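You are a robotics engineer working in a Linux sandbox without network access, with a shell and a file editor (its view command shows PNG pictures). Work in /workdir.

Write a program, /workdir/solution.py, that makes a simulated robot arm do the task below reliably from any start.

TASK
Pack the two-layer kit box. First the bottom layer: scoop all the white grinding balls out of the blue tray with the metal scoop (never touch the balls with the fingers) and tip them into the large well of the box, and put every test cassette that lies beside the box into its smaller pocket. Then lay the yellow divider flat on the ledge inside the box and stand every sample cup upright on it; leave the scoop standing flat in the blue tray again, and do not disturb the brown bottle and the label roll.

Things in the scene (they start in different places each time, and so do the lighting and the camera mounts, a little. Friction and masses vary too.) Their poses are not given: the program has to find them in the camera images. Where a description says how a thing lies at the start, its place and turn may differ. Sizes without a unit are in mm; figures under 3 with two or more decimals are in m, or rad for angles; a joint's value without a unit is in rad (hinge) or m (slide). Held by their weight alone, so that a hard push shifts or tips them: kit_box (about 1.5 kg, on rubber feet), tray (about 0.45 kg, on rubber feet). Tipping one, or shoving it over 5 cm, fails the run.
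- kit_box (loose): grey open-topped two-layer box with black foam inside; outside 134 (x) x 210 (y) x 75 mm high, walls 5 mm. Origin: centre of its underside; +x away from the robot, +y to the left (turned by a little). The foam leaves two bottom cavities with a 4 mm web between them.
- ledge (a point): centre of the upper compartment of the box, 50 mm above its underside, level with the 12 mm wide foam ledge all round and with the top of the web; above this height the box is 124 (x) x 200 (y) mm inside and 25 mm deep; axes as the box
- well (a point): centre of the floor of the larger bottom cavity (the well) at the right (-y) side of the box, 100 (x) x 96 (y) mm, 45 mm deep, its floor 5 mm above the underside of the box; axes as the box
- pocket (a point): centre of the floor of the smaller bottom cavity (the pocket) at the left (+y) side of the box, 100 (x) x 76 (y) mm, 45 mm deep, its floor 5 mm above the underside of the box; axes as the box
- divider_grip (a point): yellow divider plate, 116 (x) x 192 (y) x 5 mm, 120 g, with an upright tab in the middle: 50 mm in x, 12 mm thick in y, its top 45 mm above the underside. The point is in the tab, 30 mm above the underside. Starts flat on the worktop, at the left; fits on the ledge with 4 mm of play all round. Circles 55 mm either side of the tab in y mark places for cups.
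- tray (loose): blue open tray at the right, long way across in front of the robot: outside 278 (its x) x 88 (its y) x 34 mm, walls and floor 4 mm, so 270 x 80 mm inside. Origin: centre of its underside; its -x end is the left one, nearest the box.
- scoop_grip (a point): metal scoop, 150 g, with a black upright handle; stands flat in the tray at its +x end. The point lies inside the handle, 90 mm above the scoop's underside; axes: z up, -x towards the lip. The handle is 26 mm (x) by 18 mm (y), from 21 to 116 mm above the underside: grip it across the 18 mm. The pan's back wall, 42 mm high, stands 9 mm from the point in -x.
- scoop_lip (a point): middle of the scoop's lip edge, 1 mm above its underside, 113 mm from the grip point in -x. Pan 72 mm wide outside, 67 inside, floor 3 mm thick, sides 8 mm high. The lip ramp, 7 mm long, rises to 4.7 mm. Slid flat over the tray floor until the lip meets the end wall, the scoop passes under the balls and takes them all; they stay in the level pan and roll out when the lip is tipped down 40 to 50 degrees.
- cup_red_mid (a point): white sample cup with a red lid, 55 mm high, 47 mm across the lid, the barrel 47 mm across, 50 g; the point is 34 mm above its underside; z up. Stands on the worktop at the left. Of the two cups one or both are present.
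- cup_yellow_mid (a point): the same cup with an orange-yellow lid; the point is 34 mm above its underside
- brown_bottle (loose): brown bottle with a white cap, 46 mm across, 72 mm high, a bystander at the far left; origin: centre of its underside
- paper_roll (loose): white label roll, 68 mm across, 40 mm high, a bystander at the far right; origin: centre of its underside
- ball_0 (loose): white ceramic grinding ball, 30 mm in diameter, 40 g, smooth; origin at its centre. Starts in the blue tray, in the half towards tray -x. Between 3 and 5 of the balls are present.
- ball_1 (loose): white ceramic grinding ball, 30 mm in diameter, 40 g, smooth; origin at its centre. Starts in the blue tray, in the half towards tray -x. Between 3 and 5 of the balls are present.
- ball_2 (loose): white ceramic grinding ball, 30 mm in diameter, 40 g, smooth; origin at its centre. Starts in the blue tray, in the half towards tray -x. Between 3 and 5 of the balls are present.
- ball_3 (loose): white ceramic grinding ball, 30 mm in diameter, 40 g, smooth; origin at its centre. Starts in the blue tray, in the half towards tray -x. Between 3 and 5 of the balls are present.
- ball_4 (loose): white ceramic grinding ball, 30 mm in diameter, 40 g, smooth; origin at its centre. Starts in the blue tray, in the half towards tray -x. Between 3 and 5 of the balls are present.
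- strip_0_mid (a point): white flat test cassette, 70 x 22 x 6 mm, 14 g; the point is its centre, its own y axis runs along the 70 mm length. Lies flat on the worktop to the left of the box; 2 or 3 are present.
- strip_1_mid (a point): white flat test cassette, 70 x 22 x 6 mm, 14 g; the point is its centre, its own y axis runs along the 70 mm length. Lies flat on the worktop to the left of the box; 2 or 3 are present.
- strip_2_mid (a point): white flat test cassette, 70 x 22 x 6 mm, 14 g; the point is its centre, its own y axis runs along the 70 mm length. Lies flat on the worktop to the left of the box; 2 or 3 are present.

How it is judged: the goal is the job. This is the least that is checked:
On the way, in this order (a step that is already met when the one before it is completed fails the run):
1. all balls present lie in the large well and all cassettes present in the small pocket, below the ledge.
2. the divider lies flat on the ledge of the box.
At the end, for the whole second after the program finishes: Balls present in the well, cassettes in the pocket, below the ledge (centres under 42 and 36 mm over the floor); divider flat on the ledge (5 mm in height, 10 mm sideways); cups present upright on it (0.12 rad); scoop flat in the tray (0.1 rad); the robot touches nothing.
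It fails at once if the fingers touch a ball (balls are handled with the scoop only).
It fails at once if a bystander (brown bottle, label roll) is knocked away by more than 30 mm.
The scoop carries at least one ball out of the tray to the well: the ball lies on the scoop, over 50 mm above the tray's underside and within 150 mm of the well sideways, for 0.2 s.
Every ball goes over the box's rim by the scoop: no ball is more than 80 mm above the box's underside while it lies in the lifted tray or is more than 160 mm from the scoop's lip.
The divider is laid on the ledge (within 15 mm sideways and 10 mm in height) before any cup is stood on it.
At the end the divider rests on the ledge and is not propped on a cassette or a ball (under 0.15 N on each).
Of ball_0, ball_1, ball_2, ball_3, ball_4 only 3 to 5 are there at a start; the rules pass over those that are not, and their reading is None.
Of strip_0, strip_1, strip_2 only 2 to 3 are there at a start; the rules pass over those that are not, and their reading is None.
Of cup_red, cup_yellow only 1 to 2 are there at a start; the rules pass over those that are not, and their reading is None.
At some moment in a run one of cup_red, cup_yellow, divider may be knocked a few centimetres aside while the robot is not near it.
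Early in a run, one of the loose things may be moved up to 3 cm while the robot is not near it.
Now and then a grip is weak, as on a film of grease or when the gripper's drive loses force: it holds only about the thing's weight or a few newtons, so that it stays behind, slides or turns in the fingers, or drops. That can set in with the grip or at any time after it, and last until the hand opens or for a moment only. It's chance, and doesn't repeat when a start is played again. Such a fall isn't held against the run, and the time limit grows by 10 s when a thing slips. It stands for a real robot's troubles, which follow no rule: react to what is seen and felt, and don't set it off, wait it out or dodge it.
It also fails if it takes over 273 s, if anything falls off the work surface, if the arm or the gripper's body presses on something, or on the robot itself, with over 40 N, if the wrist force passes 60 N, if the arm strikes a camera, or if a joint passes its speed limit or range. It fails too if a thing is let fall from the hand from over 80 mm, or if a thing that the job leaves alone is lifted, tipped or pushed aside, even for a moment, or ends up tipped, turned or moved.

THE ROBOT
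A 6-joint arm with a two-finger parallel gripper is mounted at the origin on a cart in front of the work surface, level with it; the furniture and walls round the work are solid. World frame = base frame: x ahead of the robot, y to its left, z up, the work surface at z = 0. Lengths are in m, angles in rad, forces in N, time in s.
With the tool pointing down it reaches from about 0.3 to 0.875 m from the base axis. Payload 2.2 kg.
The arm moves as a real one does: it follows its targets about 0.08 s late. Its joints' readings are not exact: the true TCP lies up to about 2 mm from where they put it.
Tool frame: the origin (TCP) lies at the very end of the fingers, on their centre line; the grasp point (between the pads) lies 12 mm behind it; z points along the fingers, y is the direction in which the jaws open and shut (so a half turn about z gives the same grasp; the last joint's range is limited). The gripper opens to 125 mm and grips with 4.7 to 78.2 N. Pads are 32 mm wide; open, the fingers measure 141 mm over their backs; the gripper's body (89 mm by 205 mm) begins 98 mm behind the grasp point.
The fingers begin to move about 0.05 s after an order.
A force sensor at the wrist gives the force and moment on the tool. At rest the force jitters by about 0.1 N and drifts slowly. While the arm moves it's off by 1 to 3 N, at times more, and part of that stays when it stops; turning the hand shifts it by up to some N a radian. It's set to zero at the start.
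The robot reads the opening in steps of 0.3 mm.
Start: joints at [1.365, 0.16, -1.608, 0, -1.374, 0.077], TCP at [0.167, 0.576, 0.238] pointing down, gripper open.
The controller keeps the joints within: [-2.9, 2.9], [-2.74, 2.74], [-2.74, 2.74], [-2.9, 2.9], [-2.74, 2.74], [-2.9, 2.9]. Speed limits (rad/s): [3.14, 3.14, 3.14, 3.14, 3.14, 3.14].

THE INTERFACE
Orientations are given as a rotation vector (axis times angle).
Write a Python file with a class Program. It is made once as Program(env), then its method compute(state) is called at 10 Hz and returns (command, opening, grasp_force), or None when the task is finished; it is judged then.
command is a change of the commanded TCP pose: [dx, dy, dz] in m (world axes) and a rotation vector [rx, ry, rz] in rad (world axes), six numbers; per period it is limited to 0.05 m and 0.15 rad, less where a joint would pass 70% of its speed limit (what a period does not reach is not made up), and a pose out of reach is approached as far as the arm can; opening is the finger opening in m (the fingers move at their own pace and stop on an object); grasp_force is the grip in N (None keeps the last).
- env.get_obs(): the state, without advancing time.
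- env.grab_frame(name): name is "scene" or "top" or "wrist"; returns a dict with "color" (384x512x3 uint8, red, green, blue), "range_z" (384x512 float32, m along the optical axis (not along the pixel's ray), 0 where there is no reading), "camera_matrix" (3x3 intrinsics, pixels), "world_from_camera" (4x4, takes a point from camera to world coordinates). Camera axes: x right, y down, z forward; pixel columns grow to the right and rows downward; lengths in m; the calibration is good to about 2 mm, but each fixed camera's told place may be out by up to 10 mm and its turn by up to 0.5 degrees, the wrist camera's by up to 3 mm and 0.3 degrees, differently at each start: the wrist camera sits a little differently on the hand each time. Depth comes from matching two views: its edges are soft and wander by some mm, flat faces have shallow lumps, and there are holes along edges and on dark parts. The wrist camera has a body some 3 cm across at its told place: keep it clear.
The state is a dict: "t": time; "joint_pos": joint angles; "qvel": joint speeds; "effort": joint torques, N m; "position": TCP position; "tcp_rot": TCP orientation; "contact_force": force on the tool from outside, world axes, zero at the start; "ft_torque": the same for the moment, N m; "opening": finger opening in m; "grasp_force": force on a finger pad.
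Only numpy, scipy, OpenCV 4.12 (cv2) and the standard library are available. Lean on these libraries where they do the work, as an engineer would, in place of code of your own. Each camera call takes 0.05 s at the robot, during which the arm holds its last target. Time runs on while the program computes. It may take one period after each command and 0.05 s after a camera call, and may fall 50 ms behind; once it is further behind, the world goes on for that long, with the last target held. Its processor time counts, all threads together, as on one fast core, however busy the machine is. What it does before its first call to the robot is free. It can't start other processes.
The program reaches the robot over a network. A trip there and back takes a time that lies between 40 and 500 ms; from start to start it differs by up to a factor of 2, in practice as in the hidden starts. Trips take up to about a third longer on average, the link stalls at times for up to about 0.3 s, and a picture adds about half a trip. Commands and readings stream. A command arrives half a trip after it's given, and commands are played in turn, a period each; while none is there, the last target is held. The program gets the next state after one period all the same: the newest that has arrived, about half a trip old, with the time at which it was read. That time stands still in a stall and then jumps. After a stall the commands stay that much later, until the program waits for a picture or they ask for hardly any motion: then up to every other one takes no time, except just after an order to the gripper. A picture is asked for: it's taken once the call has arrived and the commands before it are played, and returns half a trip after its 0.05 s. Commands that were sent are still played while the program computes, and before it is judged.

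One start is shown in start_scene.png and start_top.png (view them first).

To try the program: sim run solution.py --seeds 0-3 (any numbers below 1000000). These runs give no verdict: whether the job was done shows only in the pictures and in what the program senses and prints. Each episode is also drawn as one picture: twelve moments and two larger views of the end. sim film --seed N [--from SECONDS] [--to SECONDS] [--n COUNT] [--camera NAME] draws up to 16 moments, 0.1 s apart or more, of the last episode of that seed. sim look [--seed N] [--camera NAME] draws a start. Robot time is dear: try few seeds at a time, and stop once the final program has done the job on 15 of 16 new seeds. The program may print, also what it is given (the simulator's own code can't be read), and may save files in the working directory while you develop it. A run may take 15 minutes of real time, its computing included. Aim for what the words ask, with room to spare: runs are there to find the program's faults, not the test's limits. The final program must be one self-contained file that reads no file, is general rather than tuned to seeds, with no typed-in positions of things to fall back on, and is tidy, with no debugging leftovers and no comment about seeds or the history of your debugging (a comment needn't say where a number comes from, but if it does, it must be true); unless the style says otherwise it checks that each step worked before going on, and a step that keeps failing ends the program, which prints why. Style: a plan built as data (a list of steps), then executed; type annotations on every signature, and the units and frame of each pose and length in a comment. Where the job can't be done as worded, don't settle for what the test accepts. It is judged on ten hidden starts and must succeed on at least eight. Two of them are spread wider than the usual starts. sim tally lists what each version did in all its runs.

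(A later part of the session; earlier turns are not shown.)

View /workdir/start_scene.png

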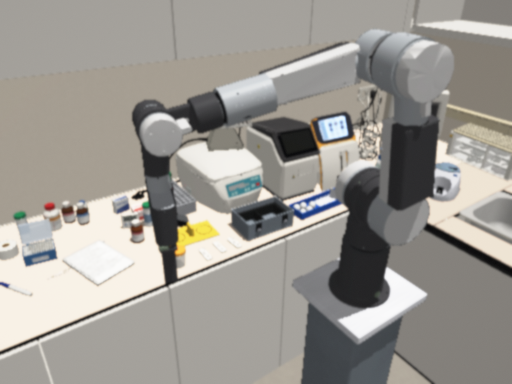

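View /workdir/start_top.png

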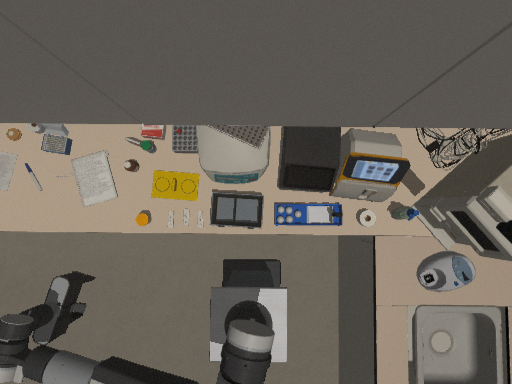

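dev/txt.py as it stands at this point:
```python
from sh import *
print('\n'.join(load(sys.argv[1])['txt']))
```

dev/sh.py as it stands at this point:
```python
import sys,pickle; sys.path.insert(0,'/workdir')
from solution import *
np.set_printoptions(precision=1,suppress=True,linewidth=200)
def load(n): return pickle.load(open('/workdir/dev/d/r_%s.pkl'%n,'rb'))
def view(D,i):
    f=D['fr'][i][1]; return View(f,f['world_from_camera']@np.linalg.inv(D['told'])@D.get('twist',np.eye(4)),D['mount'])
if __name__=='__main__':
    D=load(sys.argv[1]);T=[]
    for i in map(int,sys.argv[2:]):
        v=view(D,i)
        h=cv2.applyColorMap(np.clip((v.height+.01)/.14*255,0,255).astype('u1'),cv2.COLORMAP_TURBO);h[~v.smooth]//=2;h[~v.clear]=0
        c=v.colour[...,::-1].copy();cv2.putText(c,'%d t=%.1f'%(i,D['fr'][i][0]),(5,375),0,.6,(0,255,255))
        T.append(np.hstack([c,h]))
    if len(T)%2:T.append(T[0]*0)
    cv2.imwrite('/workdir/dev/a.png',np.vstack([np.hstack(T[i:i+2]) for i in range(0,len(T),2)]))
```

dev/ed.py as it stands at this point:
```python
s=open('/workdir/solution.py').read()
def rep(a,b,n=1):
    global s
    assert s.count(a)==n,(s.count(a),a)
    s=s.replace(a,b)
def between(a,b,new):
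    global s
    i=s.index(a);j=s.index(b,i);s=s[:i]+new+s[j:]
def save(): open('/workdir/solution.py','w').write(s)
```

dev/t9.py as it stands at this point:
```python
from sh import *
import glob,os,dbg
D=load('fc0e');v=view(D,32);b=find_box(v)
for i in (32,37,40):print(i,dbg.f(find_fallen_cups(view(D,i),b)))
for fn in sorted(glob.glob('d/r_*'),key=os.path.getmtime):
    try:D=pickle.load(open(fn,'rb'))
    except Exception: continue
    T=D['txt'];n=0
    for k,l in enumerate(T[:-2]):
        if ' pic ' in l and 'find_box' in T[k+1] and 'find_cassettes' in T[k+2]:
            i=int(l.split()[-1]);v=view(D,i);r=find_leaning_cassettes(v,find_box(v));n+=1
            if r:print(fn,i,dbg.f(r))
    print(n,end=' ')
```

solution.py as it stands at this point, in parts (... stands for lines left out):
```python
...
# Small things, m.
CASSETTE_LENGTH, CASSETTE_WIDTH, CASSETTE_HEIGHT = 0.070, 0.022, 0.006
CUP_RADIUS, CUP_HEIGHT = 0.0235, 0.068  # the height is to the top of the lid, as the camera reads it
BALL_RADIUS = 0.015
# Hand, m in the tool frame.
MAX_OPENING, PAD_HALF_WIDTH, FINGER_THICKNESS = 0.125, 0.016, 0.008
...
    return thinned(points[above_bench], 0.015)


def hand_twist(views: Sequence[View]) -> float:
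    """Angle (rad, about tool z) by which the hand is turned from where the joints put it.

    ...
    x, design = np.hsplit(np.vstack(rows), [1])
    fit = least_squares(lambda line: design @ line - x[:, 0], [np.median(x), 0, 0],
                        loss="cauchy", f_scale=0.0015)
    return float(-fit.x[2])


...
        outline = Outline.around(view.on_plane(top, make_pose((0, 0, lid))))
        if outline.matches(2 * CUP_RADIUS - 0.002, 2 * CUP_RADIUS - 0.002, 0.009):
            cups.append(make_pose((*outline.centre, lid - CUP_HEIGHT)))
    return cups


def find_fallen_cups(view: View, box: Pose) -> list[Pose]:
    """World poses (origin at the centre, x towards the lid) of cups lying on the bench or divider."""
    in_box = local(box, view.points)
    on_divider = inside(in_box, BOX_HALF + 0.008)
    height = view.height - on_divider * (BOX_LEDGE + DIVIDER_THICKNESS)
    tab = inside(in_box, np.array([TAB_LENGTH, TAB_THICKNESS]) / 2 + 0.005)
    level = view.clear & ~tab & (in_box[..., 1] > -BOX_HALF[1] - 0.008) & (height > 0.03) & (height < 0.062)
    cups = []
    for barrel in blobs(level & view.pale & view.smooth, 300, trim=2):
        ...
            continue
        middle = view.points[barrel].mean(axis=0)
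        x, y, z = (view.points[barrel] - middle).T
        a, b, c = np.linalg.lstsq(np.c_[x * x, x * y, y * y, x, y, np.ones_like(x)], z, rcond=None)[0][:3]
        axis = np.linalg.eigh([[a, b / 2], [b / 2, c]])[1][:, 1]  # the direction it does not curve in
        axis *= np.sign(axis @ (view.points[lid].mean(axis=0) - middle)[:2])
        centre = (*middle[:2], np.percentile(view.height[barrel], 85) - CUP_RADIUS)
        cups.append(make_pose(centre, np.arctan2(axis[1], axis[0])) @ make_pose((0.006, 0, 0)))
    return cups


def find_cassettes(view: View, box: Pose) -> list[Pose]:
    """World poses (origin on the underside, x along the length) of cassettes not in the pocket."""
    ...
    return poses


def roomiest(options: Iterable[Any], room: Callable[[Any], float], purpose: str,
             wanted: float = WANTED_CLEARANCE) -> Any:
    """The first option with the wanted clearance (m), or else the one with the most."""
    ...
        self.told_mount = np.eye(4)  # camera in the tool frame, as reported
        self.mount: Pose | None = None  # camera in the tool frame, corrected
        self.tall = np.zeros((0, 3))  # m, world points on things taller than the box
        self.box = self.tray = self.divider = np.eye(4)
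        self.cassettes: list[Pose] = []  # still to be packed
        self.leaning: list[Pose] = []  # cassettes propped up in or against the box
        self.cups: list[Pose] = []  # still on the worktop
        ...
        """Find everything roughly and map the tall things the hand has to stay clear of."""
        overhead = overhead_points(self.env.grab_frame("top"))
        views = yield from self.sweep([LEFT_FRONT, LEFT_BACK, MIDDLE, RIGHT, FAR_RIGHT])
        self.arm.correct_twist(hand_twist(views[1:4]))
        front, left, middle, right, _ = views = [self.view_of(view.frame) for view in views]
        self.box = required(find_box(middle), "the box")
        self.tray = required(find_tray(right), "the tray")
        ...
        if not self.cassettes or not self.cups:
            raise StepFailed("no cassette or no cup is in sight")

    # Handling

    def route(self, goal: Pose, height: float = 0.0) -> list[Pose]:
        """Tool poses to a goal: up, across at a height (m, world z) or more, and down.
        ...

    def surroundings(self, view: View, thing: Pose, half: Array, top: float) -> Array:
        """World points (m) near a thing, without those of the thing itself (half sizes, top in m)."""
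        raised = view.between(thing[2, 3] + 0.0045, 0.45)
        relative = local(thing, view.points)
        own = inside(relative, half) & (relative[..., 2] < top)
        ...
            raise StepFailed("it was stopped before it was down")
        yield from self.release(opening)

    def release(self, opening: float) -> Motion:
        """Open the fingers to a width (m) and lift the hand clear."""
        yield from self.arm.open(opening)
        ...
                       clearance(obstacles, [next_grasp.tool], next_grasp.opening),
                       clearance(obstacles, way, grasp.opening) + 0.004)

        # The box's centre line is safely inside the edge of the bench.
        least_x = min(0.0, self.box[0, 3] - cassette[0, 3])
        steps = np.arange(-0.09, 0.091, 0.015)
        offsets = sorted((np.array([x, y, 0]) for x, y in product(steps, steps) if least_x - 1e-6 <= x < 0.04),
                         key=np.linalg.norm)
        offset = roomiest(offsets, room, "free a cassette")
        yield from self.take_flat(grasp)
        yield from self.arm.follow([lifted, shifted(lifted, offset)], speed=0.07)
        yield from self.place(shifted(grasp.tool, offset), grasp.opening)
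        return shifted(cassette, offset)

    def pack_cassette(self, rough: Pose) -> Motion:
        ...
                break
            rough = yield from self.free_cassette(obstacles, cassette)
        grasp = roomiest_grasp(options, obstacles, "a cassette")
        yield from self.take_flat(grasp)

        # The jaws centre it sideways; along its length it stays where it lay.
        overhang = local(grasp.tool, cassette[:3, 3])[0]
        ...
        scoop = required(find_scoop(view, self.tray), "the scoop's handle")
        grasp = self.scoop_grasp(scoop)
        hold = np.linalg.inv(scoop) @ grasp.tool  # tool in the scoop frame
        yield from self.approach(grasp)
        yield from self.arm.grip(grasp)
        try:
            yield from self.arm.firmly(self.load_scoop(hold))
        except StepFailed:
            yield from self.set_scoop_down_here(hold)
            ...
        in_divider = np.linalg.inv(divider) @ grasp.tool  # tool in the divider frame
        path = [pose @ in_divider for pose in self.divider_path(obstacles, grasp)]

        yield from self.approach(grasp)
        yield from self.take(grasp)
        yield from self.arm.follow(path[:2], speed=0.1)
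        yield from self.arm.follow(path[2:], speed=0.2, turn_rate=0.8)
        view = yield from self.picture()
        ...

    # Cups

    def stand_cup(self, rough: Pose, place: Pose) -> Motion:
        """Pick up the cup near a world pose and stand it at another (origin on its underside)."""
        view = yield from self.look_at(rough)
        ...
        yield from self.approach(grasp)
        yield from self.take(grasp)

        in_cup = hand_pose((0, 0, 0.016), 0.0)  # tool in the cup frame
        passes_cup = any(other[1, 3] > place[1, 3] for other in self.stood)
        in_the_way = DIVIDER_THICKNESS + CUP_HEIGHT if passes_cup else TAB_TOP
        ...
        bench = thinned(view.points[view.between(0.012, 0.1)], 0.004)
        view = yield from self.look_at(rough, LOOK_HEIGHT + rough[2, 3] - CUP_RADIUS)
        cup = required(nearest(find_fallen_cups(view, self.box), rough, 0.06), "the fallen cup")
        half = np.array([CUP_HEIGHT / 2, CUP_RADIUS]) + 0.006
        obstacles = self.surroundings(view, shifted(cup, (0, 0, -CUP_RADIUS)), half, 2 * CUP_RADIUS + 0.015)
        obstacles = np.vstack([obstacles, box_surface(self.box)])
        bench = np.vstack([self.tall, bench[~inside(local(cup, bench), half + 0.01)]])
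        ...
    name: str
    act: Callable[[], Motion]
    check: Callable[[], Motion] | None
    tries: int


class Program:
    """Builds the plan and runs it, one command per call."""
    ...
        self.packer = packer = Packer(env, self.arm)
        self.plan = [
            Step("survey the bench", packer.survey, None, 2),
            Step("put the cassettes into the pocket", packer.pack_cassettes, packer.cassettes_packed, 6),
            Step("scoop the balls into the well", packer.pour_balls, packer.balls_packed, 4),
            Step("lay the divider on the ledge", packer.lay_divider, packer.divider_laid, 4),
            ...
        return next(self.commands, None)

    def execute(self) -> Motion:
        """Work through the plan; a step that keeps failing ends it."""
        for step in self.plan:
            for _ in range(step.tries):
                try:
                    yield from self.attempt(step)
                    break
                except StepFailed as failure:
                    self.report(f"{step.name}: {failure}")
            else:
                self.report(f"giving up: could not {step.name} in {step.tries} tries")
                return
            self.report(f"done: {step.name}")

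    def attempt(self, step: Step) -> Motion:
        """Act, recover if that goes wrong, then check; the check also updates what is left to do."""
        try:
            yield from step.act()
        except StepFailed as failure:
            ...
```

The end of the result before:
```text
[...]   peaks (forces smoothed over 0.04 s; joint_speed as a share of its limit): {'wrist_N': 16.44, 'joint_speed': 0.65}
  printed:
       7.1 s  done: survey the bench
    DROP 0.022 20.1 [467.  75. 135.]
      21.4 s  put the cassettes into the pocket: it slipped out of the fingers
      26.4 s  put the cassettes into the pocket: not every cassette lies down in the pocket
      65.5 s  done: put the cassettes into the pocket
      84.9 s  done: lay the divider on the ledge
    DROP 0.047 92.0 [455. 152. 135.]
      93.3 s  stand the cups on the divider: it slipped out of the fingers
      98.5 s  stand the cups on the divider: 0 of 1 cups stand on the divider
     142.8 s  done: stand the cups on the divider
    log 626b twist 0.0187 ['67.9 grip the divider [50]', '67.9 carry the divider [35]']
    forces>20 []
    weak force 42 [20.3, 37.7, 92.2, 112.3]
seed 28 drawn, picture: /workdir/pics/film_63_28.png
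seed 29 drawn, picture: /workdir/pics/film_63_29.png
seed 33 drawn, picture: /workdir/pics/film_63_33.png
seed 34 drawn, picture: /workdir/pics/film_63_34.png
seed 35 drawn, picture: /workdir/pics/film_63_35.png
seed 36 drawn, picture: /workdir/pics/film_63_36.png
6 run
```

```bash
cd /workdir; for n in 479e 612b e094 626b; do python3 dev/txt.py $n | grep -E "fallen_cups \['|right the|leaning_cassettes \['|a leaning" | head -4|cut -c1-220; echo; done; python3 dev/txt.py 219e | grep -vE '\[\] $' | cut -c1-200 | head -120
```

View /workdir/pics/film_63_33.png

View /workdir/pics/film_63_28.png

```text
78.1 find_fallen_cups ['(471.9 13.5 77.8 y-100.3 t0.0)'] 
81.9 find_fallen_cups ['(472.4 12.0 78.0 y-98.9 t0.0)'] 
81.9 right the fallen cup [1, 1, 1, 1, 1, 1, 1, 0, 0, 1, 1, 1, -4, 1, -16, 1, 1, -15, -17, -34, 1, 1, 1, 1, -1, 1, 1, 0, -1, -1, 2, 2, -10, 2, -17, 2, 2, -8, -16, -35]
stand the cups on the divider: there is no room to right the fallen cup

79.9 find_fallen_cups ['(456.5 174.1 22.4 y96.5 t0.0)'] 
79.9 find_fallen_cups ['(459.6 172.5 22.5 y93.7 t0.0)'] 
79.9 find_fallen_cups ['(461.9 172.3 22.3 y92.2 t0.0)'] 
83.5 find_fallen_cups ['(457.1 172.4 21.9 y92.6 t0.0)'] 

106.2 find_fallen_cups ['(519.2 237.3 22.2 y39.6 t0.0)'] 
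106.2 find_fallen_cups ['(515.9 245.9 22.9 y41.3 t0.0)'] 
106.2 find_fallen_cups ['(518.2 243.0 23.1 y37.6 t0.0)'] 
110.2 find_fallen_cups ['(518.8 242.7 22.3 y38.5 t0.0)'] 

98.5 find_fallen_cups ['(480.3 210.0 22.2 y71.8 t0.0)'] 
98.5 find_fallen_cups ['(477.8 218.1 22.1 y68.3 t0.0)'] 
98.5 find_fallen_cups ['(481.0 216.1 22.1 y68.0 t0.0)'] 
102.3 find_fallen_cups ['(479.0 214.2 22.1 y70.1 t0.0)'] 

1.8 pic 0
2.8 pic 1
4.3 pic 2
5.9 pic 3
7.1 pic 4
7.1 find_box (460.3 -89.8 0.0 y-2.7 t0.0) 
7.1 find_tray (438.5 -386.7 0.0 y-89.5 t0.0) 
7.1 find_divider (538.2 219.3 -0.0 y-31.3 t0.1) 
7.1 find_cassettes ['(512.3 401.9 0.0 y102.1 t0.0)', '(436.9 322.2 0.0 y164.8 t0.0)', '(420.7 259.4 0.0 y140.0 t0.0)'] 
7.1 find_cassettes ['(512.7 401.4 0.0 y101.6 t0.0)', '(420.2 259.0 0.0 y138.7 t0.0)', '(440.4 321.9 0.0 y159.0 t0.0)'] 
7.1 find_cassettes ['(512.8 399.4 0.0 y103.2 t0.0)', '(422.8 256.4 0.0 y136.8 t0.0)', '(439.2 319.4 0.0 y161.6 t0.0)'] 
7.1 find_cups ['(413.9 430.4 0.6 y0.0 t0.0)'] 
7.1 find_cups ['(414.1 431.1 0.6 y0.0 t0.0)'] 
done: survey the bench
11.2 pic 5
11.2 find_cassettes ['(439.6 321.0 0.0 y163.1 t0.0)', '(421.7 259.0 0.0 y138.3 t0.0)'] 
11.2 grip a cassette [26]
17.2 feel True left [ 0.   0.  -7.6]
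put the cassettes into the pocket: it slipped out of the fingers
22.8 pic 6
23.8 pic 7
26.4 pic 8
26.4 find_box (460.7 -89.3 0.0 y-2.7 t0.0) 
26.4 find_cassettes ['(512.1 402.2 0.0 y101.6 t0.0)', '(437.9 322.2 0.0 y162.7 t0.0)'] 
26.4 find_cassettes ['(459.7 34.7 0.0 y-174.1 t0.0)', '(512.6 400.6 0.0 y102.7 t0.0)', '(438.8 322.5 0.0 y162.0 t0.0)'] 
26.4 find_cups ['(412.8 431.4 0.6 y0.0 t0.0)'] 
26.4 find_cups ['(414.0 429.6 0.6 y0.0 t0.0)'] 
put the cassettes into the pocket: not every cassette lies down in the pocket
29.0 pic 9
29.0 find_cassettes ['(512.0 401.6 0.0 y103.0 t0.0)', '(439.3 321.4 0.0 y162.3 t0.0)'] 
29.0 grip a cassette [41]
33.8 feel True left [ 0.   0.  -6.1]
35.7 feel True left [ 0.   0.  -2.2]
put the cassettes into the pocket: the grip has gone weak
38.6 pic 10
39.6 pic 11
42.4 pic 12
42.4 find_box (460.7 -89.4 0.0 y-2.7 t0.0) 
42.4 find_cassettes ['(511.8 402.2 0.0 y103.0 t0.0)', '(436.1 322.2 0.0 y163.7 t0.0)'] 
42.4 find_cassettes ['(459.6 35.5 0.0 y-174.4 t0.0)', '(512.7 400.7 0.0 y103.5 t0.0)', '(439.6 321.4 0.0 y162.3 t0.0)'] 
42.4 find_cups ['(413.4 431.1 0.7 y0.0 t0.0)'] 
42.4 find_cups ['(415.2 430.9 0.6 y0.0 t0.0)'] 
put the cassettes into the pocket: not every cassette lies down in the pocket
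45.0 pic 13
45.0 find_cassettes ['(439.3 321.1 0.0 y161.3 t0.0)'] 
45.0 grip a cassette [41]
49.7 feel True left [-0.   0.  -6.2]
53.4 pic 14
53.4 find_box (460.7 -88.8 0.0 y-2.5 t0.0) 
58.0 feel True left [ 0.   0.  -5.8]
61.1 pic 15
61.1 find_cassettes ['(460.6 34.7 0.0 y-175.7 t0.0)'] 
61.1 grip a cassette [2, 2, 14]
61.1 free a cassette [-6, -9, 6, -8, -9, 7, -7, 20]
67.0 feel True left [-0.  -0.  -6.2]
72.0 feel True left [ 0.   0.  -5.7]
76.1 pic 16
76.1 find_cassettes ['(460.8 64.6 0.0 y-174.9 t0.0)'] 
76.1 grip a cassette [21]
80.5 feel True left [ 0.  -0.  -6.2]
83.0 pic 17
83.0 find_box (460.7 -89.0 0.0 y-2.5 t0.0) 
87.5 feel True left [ 0.  0. -6.]
91.6 pic 18
91.6 find_cassettes ['(512.0 402.6 0.0 y102.2 t0.0)'] 
91.6 grip a cassette [50]
97.4 feel True left [ 0.  0. -7.]
101.5 pic 19
101.5 find_box (460.6 -89.0 0.0 y-2.5 t0.0) 
106.2 feel False left [0. 0. 0.]
110.0 pic 20
111.0 pic 21
113.8 pic 22
113.8 find_box (460.5 -89.4 0.0 y-2.6 t0.0) 
done: put the cassettes into the pocket
115.9 pic 23
115.9 find_divider (538.5 218.8 0.2 y-31.3 t0.0) 
115.9 grip the divider [17]
115.9 carry the divider [23]
121.2 feel False left [0. 0. 0.]
lay the divider on the ledge: the grip has gone weak
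125.0 pic 24
125.0 find_divider None 
lay the divider on the ledge: the divider in the box is not in sight
126.7 pic 25
126.7 find_divider (538.9 219.4 0.2 y-31.5 t0.0) 
126.7 grip the divider [17]
126.7 carry the divider [20]
134.5 pic 26
134.5 reseated (460.5 -88.0 105.3 y-2.5 t0.3) from (460.4 -88.0 105.8 y-2.5 t0.4)
141.1 feel True left [ 0.   0.  -6.9]
144.0 pic 27
144.0 find_divider (460.0 -89.3 50.6 y-2.7 t0.1) 
done: lay the divider on the ledge
146.1 pic 28
147.1 pic 29
149.6 pic 30
stand the cups on the divider: 0 of 1 cups stand on the divider
151.9 pic 31
152.9 pic 32
155.8 pic 33
stand the cups on the divider: 0 of 1 cups stand on the divider
158.0 pic 34
159.0 pic 35
161.8 pic 36
stand the cups on the divider: 0 of 1 cups stand on the divider
164.0 pic 37
165.0 pic 38
167.7 pic 39
stand the cups on the divider: 0 of 1 cups stand on the divider
170.0 pic 40
171.0 pic 41
173.5 pic 42
stand the cups on the divider: 0 of 1 cups stand on the divider
giving up: could not stand the cups on the divider in 5 tries
```

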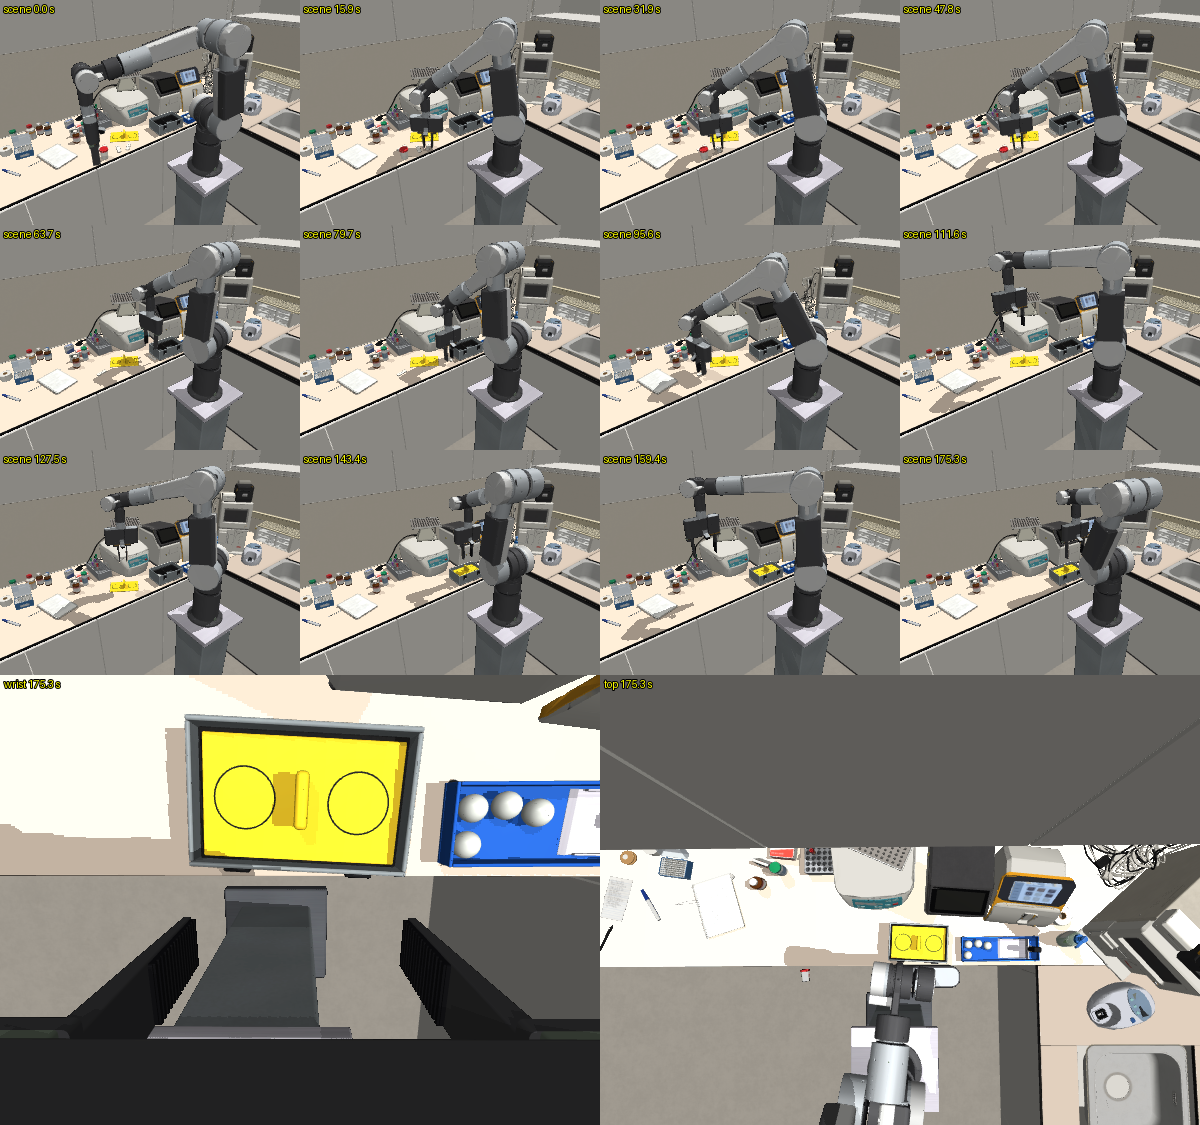

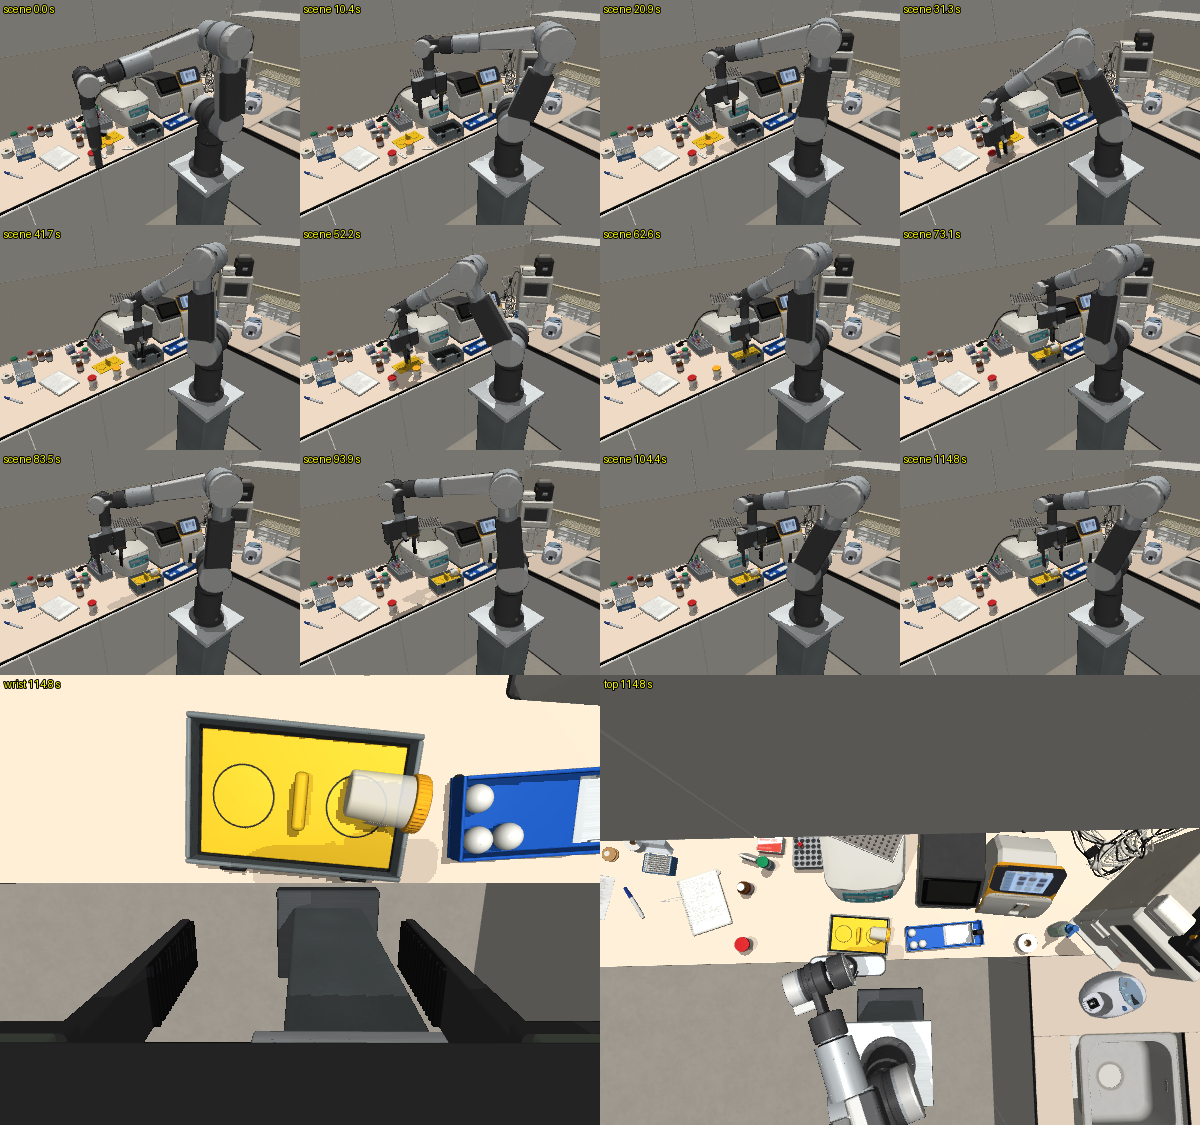

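```bash
cd /workdir; sim film --seed 33 --from 47 --to 62 --n 16 --camera top; cd dev; cat > t10.py <<'E'
from sh import *
import glob,os,re
for fn in sorted(glob.glob('d/r_*'),key=os.path.getmtime):
    try:D=pickle.load(open(fn,'rb'))
    except Exception: continue
    seen=[];out=[]
    for l in D['txt']:
        if 'slipped out' in l and ('cups' in l or 'divider' in l):break
        if 'find_cups' in l or 'find_divider' in l:
            for m in re.findall(r'\((\S+) (\S+) (\S+) y',l):
                p=np.array(m,float)
                if p[2]<10 and all(np.linalg.norm(p-q)>15 for q in seen): seen.append(p);out.append((l.split()[0],l.split()[1][5:8],int(p[0]),int(p[1])))
    print(fn[4:8],out)
E
python3 t10.py
```

View /workdir/pics/part_7_33.png

```text
picture: /workdir/pics/part_7_33.png
7520 [('6.0', 'div', 575, 419), ('6.0', 'cup', 416, 372), ('6.0', 'cup', 457, 459), ('82.1', 'div', 543, 405)]
da61 [('7.2', 'div', 554, 341), ('7.2', 'cup', 434, 480)]
1202 [('7.1', 'div', 576, 419), ('7.1', 'cup', 416, 372), ('7.1', 'cup', 457, 459), ('80.4', 'div', 543, 404)]
565a [('7.2', 'div', 604, 277), ('7.2', 'cup', 438, 493), ('7.2', 'cup', 445, 400), ('60.0', 'cup', 482, 474)]
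f8b8 [('7.3', 'div', 595, 303), ('7.3', 'cup', 448, 419), ('7.3', 'cup', 481, 502), ('49.8', 'cup', 382, 428)]
9c57 [('6.9', 'div', 549, 327), ('6.9', 'cup', 472, 466), ('6.9', 'cup', 451, 545), ('31.0', 'cup', 459, 509)]
fcd3 [('7.4', 'div', 588, 296), ('7.4', 'cup', 459, 453)]
f593 [('7.3', 'div', 582, 302), ('7.3', 'cup', 551, 453), ('7.3', 'cup', 420, 487), ('99.3', 'div', 542, 245)]
1c92 [('7.0', 'div', 578, 302), ('7.0', 'cup', 494, 489), ('7.0', 'cup', 448, 396), ('63.8', 'cup', 434, 414)]
0194 [('7.0', 'div', 590, 327), ('7.0', 'cup', 446, 501), ('7.0', 'cup', 472, 372), ('42.4', 'cup', 437, 333)]
02c5 [('7.0', 'div', 540, 313), ('7.0', 'cup', 559, 450), ('64.0', 'cup', 501, 413)]
4cf7 [('7.1', 'div', 516, 354), ('7.1', 'cup', 468, 511)]
e6e6 [('6.9', 'div', 549, 327), ('6.9', 'cup', 472, 466), ('6.9', 'cup', 451, 545), ('59.8', 'cup', 459, 509)]
c00b [('7.1', 'div', 568, 338), ('7.1', 'cup', 453, 474), ('49.1', 'cup', 451, 439)]
e3d6 [('7.2', 'div', 579, 299), ('7.2', 'cup', 469, 407), ('7.2', 'cup', 523, 471)]
1437 [('7.2', 'div', 601, 321), ('7.2', 'cup', 431, 368), ('97.8', 'div', 642, 321)]
851b [('7.3', 'div', 591, 329), ('7.3', 'cup', 425, 483), ('100.8', 'div', 551, 345)]
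b1fd [('7.1', 'div', 568, 338), ('7.1', 'cup', 453, 474), ('24.6', 'cup', 448, 439)]
fc0e [('7.0', 'div', 590, 327), ('7.0', 'cup', 446, 501), ('7.0', 'cup', 472, 372), ('46.6', 'cup', 437, 333)]
3ac3 [('7.0', 'div', 540, 313), ('7.0', 'cup', 559, 450), ('77.7', 'cup', 502, 412)]
d828 [('7.1', 'div', 516, 354), ('7.1', 'cup', 468, 511)]
48e6 [('7.2', 'div', 579, 299), ('7.2', 'cup', 469, 407), ('7.2', 'cup', 523, 471)]
deb0 [('7.1', 'div', 568, 338), ('7.1', 'cup', 453, 474), ('25.6', 'cup', 449, 439)]
479e [('7.0', 'div', 590, 327), ('7.0', 'cup', 446, 501), ('7.0', 'cup', 472, 372), ('46.8', 'cup', 436, 333)]
612b [('7.3', 'div', 587, 312), ('7.3', 'cup', 480, 528), ('7.3', 'cup', 457, 341)]
8e29 [('7.2', 'div', 568, 338), ('7.2', 'cup', 453, 474), ('26.3', 'cup', 449, 440)]
219e [('7.1', 'div', 538, 219), ('7.1', 'cup', 413, 430)]
e094 [('7.0', 'div', 581, 361), ('7.0', 'cup', 431, 483)]
626b [('7.1', 'div', 548, 419), ('7.1', 'cup', 424, 412), ('65.5', 'cup', 419, 367)]
```

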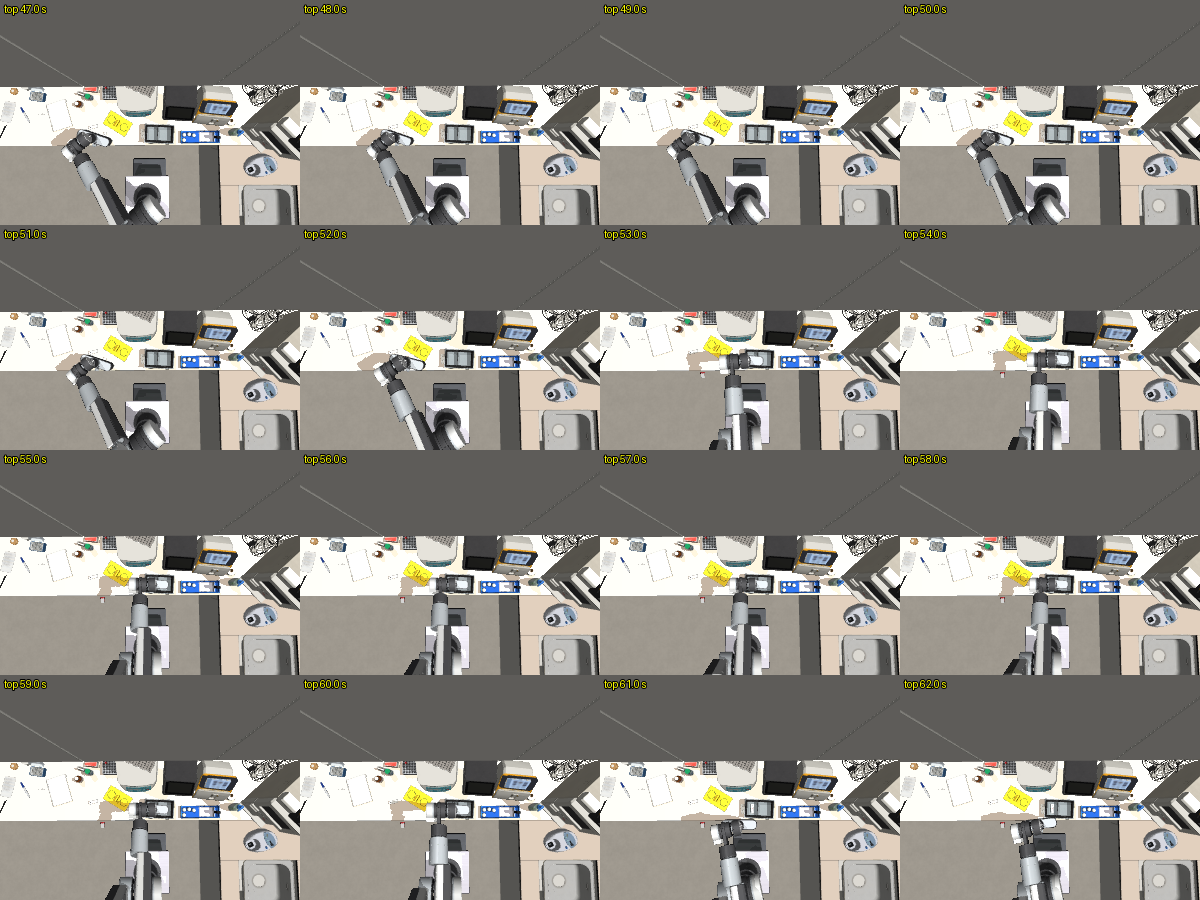

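```bash
cd /workdir; sim film --seed 33 --from 50.5 --to 53.5 --n 16 --camera scene
```

View /workdir/pics/part_8_33.png

```text
picture: /workdir/pics/part_8_33.png
```

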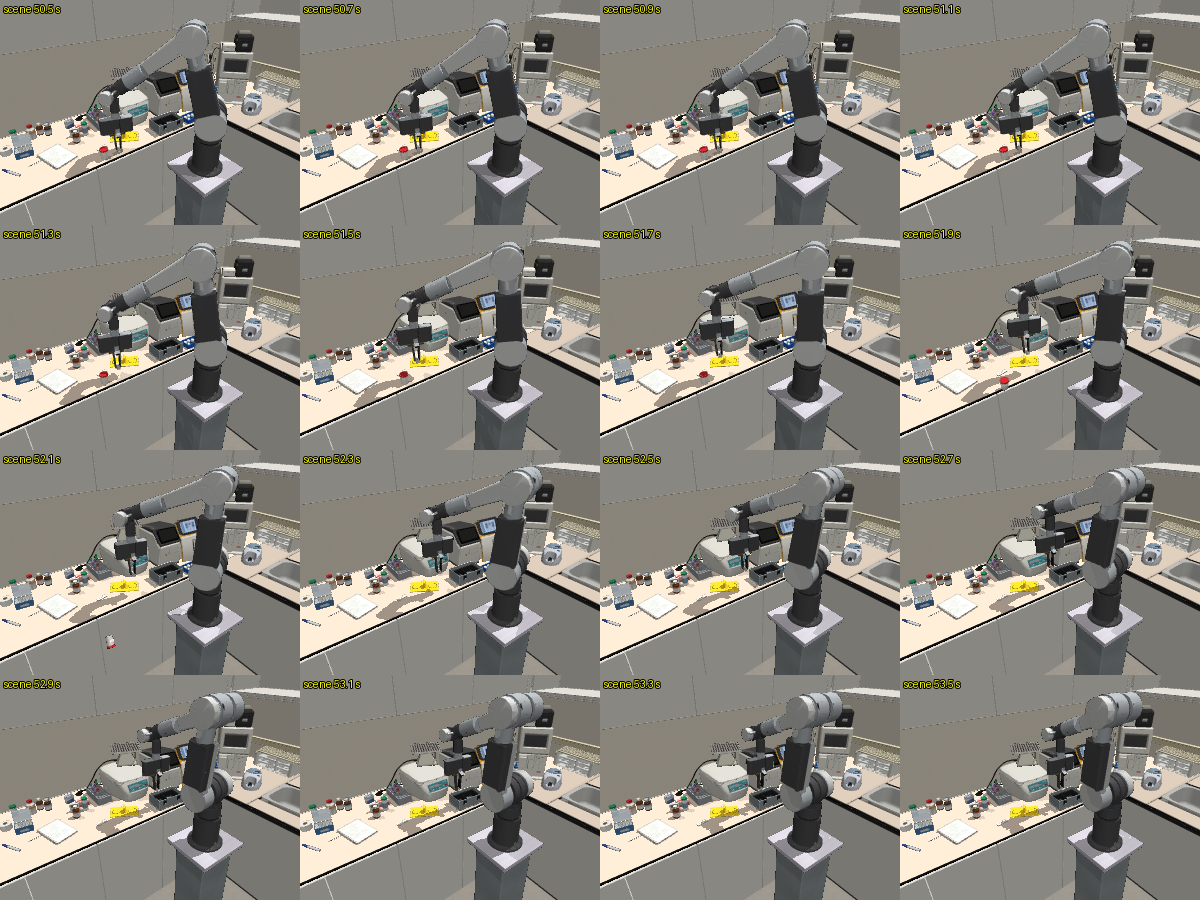

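```bash
cd /workdir/dev; python3 - <<'E'
from ed import *
between("def hand_twist(","    rows = []",'''def fit_bench_edge(views: Sequence[View]) -> tuple[Array, float]:
    """The bench's front edge as (a, b) of x = a + b y (m, world frame), and the hand's twist.

    The straight edge is fitted across views taken along it. What slant is left within each view
    is the angle (rad, about tool z) by which the hand is turned from where the joints put it.
    """
''')
rep("return float(-fit.x[2])","return fit.x[:2], float(-fit.x[2])")
rep("        self.arm.correct_twist(hand_twist(views[1:4]))\n","        self.edge, twist = fit_bench_edge(views[1:4])\n        self.arm.correct_twist(twist)\n")
rep("        self.box = self.tray = self.divider = np.eye(4)\n","        self.edge = np.zeros(2)  # the bench's front edge: x = edge[0] + edge[1] y, m\n        self.box = self.tray = self.divider = np.eye(4)\n")
rep("SKIM =","NEAR_EDGE, SAFELY_IN = 0.06, 0.085  # m from the bench's edge to the centre of a cup\nSKIM =")
rep('''    # Handling
''','''    def inset(self, thing: Pose) -> float:
        """How far (m) a thing is from the bench's front edge."""
        return thing[0, 3] - self.edge @ (1.0, thing[1, 3])

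    # Handling
''')
between("        # The box's centre line is safely","        offset = roomiest(offsets",'''        least_inset = min(self.inset(cassette), NEAR_EDGE)
        offsets = [offset for offset in nearby_offsets(0.09) if self.inset(shifted(cassette, offset)) >= least_inset]
''')
between("        yield from self.take_flat(grasp)\n        yield from self.arm.follow([lifted","        return shifted(cassette, offset)",'''        yield from self.take_flat(grasp)
        yield from self.set_aside(offset)
''')
rep('''    def release(self''','''    def set_aside(self, offset: Array) -> Motion:
        """Carry the thing just taken low over the bench by a world offset (m) and set it down."""
        grasp = self.arm.held
        lifted = shifted(grasp.tool, (0, 0, 0.012))
        yield from self.arm.follow([lifted, shifted(lifted, offset)], speed=0.07)
        yield from self.place(shifted(grasp.tool, offset), grasp.opening)

    def release(self''')
rep('''def roomiest(options''','''def nearby_offsets(reach: float) -> list[Array]:
    """Horizontal offsets (m, world axes) on a grid out to reach, the shortest first."""
    steps = np.arange(-reach, reach + 0.001, 0.015).round(6)
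    return sorted((np.array([x, y, 0.0]) for x, y in product(steps, steps)), key=np.linalg.norm)


def roomiest(options''')
between("    def stand_cup(self","        yield from self.approach(grasp)\n        yield from self.take(grasp)\n\n        in_cup",'''    def cup_grasp(self, rough: Pose) -> Motion:
        """Look at the cup near a world pose; return a grasp on it and the world points round it."""
        view = yield from self.look_at(rough)
        cup = required(nearest(find_cups(view, rough[2, 3]), rough, 0.09), "the cup")
        obstacles = self.surroundings(view, cup, np.full(2, CUP_RADIUS + 0.006), CUP_HEIGHT + 0.008)
        options = [Grasp(hand_pose(cup[:3, 3] + (0, 0, CUP_GRIP_Z), yaw), opening, 2 * CUP_RADIUS, 25.0)
                   for opening, yaw in product((0.075, 0.06), (0, 0.5, -0.5, 1.0, -1.0, 1.57))]
        return roomiest_grasp(options, obstacles, "a cup"), obstacles

    def secure_cup(self, rough: Pose) -> Motion:
        """Set the cup near a world pose further in from the edge, clear of everything else."""
        grasp, obstacles = yield from self.cup_grasp(rough)
        low_things = cKDTree(obstacles[obstacles[:, 2] < 0.1, :2])

        def room(offset: Array) -> float:
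            way = along([grasp.tool, shifted(grasp.tool, offset)])[1:]
            spare = low_things.query([tool[:2, 3] for tool in way])[0] - CUP_RADIUS
            return min(spare[-1], spare.min() + 0.02, clearance(obstacles, way[-1:], grasp.opening) + 0.02) - 0.02

        offsets = [offset for offset in nearby_offsets(0.105) if self.inset(shifted(grasp.tool, offset)) > SAFELY_IN]
        offset = roomiest(offsets, room, "set a cup further in")
        yield from self.approach(grasp)
        yield from self.take(grasp)
        yield from self.set_aside(offset)

    def secure_cups(self) -> Motion:
        """Move in the cups that a small knock would send off the bench."""
        for cup in self.cups:
            if self.inset(cup) < NEAR_EDGE:
                yield from self.secure_cup(cup)

    def cups_secure(self) -> Motion:
        """Check: no cup stands near the edge."""
        self.note_loose_things((yield from self.sweep([LEFT_FRONT, LEFT_BACK])))
        self.cup_spots = list(self.cups)
        if any(self.inset(cup) < NEAR_EDGE for cup in self.cups):
            raise StepFailed("a cup still stands near the edge")

    def stand_cup(self, rough: Pose, place: Pose) -> Motion:
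        """Pick up the cup near a world pose and stand it at another (origin on its underside)."""
        grasp, _ = yield from self.cup_grasp(rough)
''')
rep("in_cup = hand_pose((0, 0, 0.016), 0.0)","in_cup = hand_pose((0, 0, CUP_GRIP_Z), 0.0)")
rep("BALL_RADIUS = ","CUP_GRIP_Z = 0.016  # fingertips above a held cup's underside\nBALL_RADIUS = ")
rep("view.between(thing[2, 3] + 0.0045, 0.45)","view.between(thing[2, 3] + 0.004, 0.45)")
rep("    tries: int\n","    tries: int\n    essential: bool = True  # whether the job cannot go on without it\n")
rep('''            Step("put the cassettes''','''            Step("move cups in from the edge", packer.secure_cups, packer.cups_secure, 2, essential=False),
            Step("put the cassettes''')
between("            for _ in range(step.tries):","    def attempt(",'''            for _ in range(step.tries):
                try:
                    yield from self.attempt(step)
                except StepFailed as failure:
                    self.report(f"{step.name}: {failure}")
                else:
                    self.report(f"done: {step.name}")
                    break
            else:
                self.report(f"could not {step.name} in {step.tries} tries")
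                if step.essential or self.arm.held:
                    return

''')
rep("a step that keeps failing ends it","an essential step that keeps failing ends it")
# fallen cup with pitch
between("        a, b, c = np.linalg","    return cups\n\n\ndef find_cassettes",'''        surface = np.linalg.lstsq(np.c_[x * x, x * y, y * y, x, y, np.ones_like(x)], z, rcond=None)[0]
        curvature = [[surface[0], surface[1] / 2], [surface[1] / 2, surface[2]]]
        axis = np.linalg.eigh(curvature)[1][:, 1]  # the direction it does not curve in
        axis *= np.sign(axis @ (view.points[lid].mean(axis=0) - middle)[:2])
        top = make_pose(middle + (0, 0, surface[5]), np.arctan2(axis[1], axis[0]), -np.arctan(surface[3:5] @ axis))
        cups.append(top @ make_pose((0.006, 0, 0.001 - CUP_RADIUS)))
''')
rep("    on_divider = inside(in_box, BOX_HALF + 0.008)","    on_divider = inside(in_box, BOX_HALF + 0.025) & (view.height > BOX_RIM)")
rep("-BOX_HALF[1] - 0.008) & (height > 0.03) & (height < 0.062)","-BOX_HALF[1] - 0.025) & (height > 0.03) & (height < 0.075)")
rep("    level = view.clear & ~tab","    on_cup = on_divider | ~inside(in_box, BOX_HALF + 0.003)\n    level = view.clear & on_cup & ~tab")
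rep("half = np.array([CUP_HEIGHT / 2, CUP_RADIUS]) + 0.006","half = np.array([CUP_HEIGHT / 2 + 0.012, CUP_RADIUS + 0.008])")
rep("shifted(cup, (0, 0, -CUP_RADIUS)), half, 2 * CUP_RADIUS + 0.015)","make_pose(cup[:3, 3] - (0, 0, CUP_RADIUS), yaw_of(cup)), half, 0.07)")
save()
E
cat > t9.py <<'E'
from sh import *
import glob,os,dbg
for fn in sorted(glob.glob('d/r_*'),key=os.path.getmtime):
    try:D=pickle.load(open(fn,'rb'))
    except Exception: continue
    bs=[l for l in D['txt'] if 'find_box (' in l][-1].split('(')[1].split();b=make_pose((float(bs[0])/1e3,float(bs[1])/1e3,0),np.radians(float(bs[3][1:])))
    T=D['txt'];out=[]
    for k,l in enumerate(T[:-2]):
        if ' pic ' in l:
            i=int(l.split()[-1])
            if i<44 and i<len(D['fr']) and ('find_cups' in T[k+1] or ' pic ' in T[k+1] or 'fallen' in T[k+1]):
                r=find_fallen_cups(view(D,i),b)
                if r:out.append((i,dbg.f(r)))
    if out:print(fn,out[:5])
E
python3 t9.py
```

```text
d/r_fc0e.pkl [(32, ['(453.8 33.9 79.2 y-93.8 t3.1)']), (37, ['(454.0 33.8 79.3 y-93.5 t3.1)']), (40, ['(454.1 34.1 79.1 y-93.5 t3.2)']), (43, ['(454.0 34.0 79.4 y-93.9 t3.0)'])]
d/r_479e.pkl [(20, ['(471.6 11.8 79.3 y-100.3 t4.4)']), (22, ['(472.2 10.8 79.4 y-98.9 t3.2)']), (25, ['(471.4 11.8 79.2 y-100.1 t4.1)']), (27, ['(472.2 10.7 79.5 y-98.7 t3.4)']), (30, ['(471.5 11.7 79.2 y-100.3 t3.8)'])]
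d/r_612b.pkl [(19, ['(459.6 171.9 23.2 y93.5 t3.8)']), (20, ['(462.0 171.3 22.2 y92.6 t3.6)']), (21, ['(456.3 175.6 23.6 y96.5 t3.9)']), (22, ['(458.4 172.6 23.4 y96.2 t4.4)']), (23, ['(457.2 171.7 23.3 y92.4 t3.4)'])]
d/r_e094.pkl [(22, ['(517.1 247.0 23.3 y41.3 t4.2)']), (23, ['(519.5 244.0 24.0 y37.6 t4.3)']), (24, ['(520.5 238.3 22.8 y39.6 t4.2)']), (26, ['(519.8 243.5 23.7 y38.5 t3.2)'])]
d/r_626b.pkl [(20, ['(478.1 219.1 23.7 y68.3 t2.7)']), (21, ['(481.3 216.9 22.8 y68.0 t2.2)']), (22, ['(480.9 211.6 23.5 y71.8 t4.3)']), (23, ['(473.4 220.3 23.7 y74.1 t4.0)']), (24, ['(479.5 215.5 23.5 y70.1 t3.4)'])]
```

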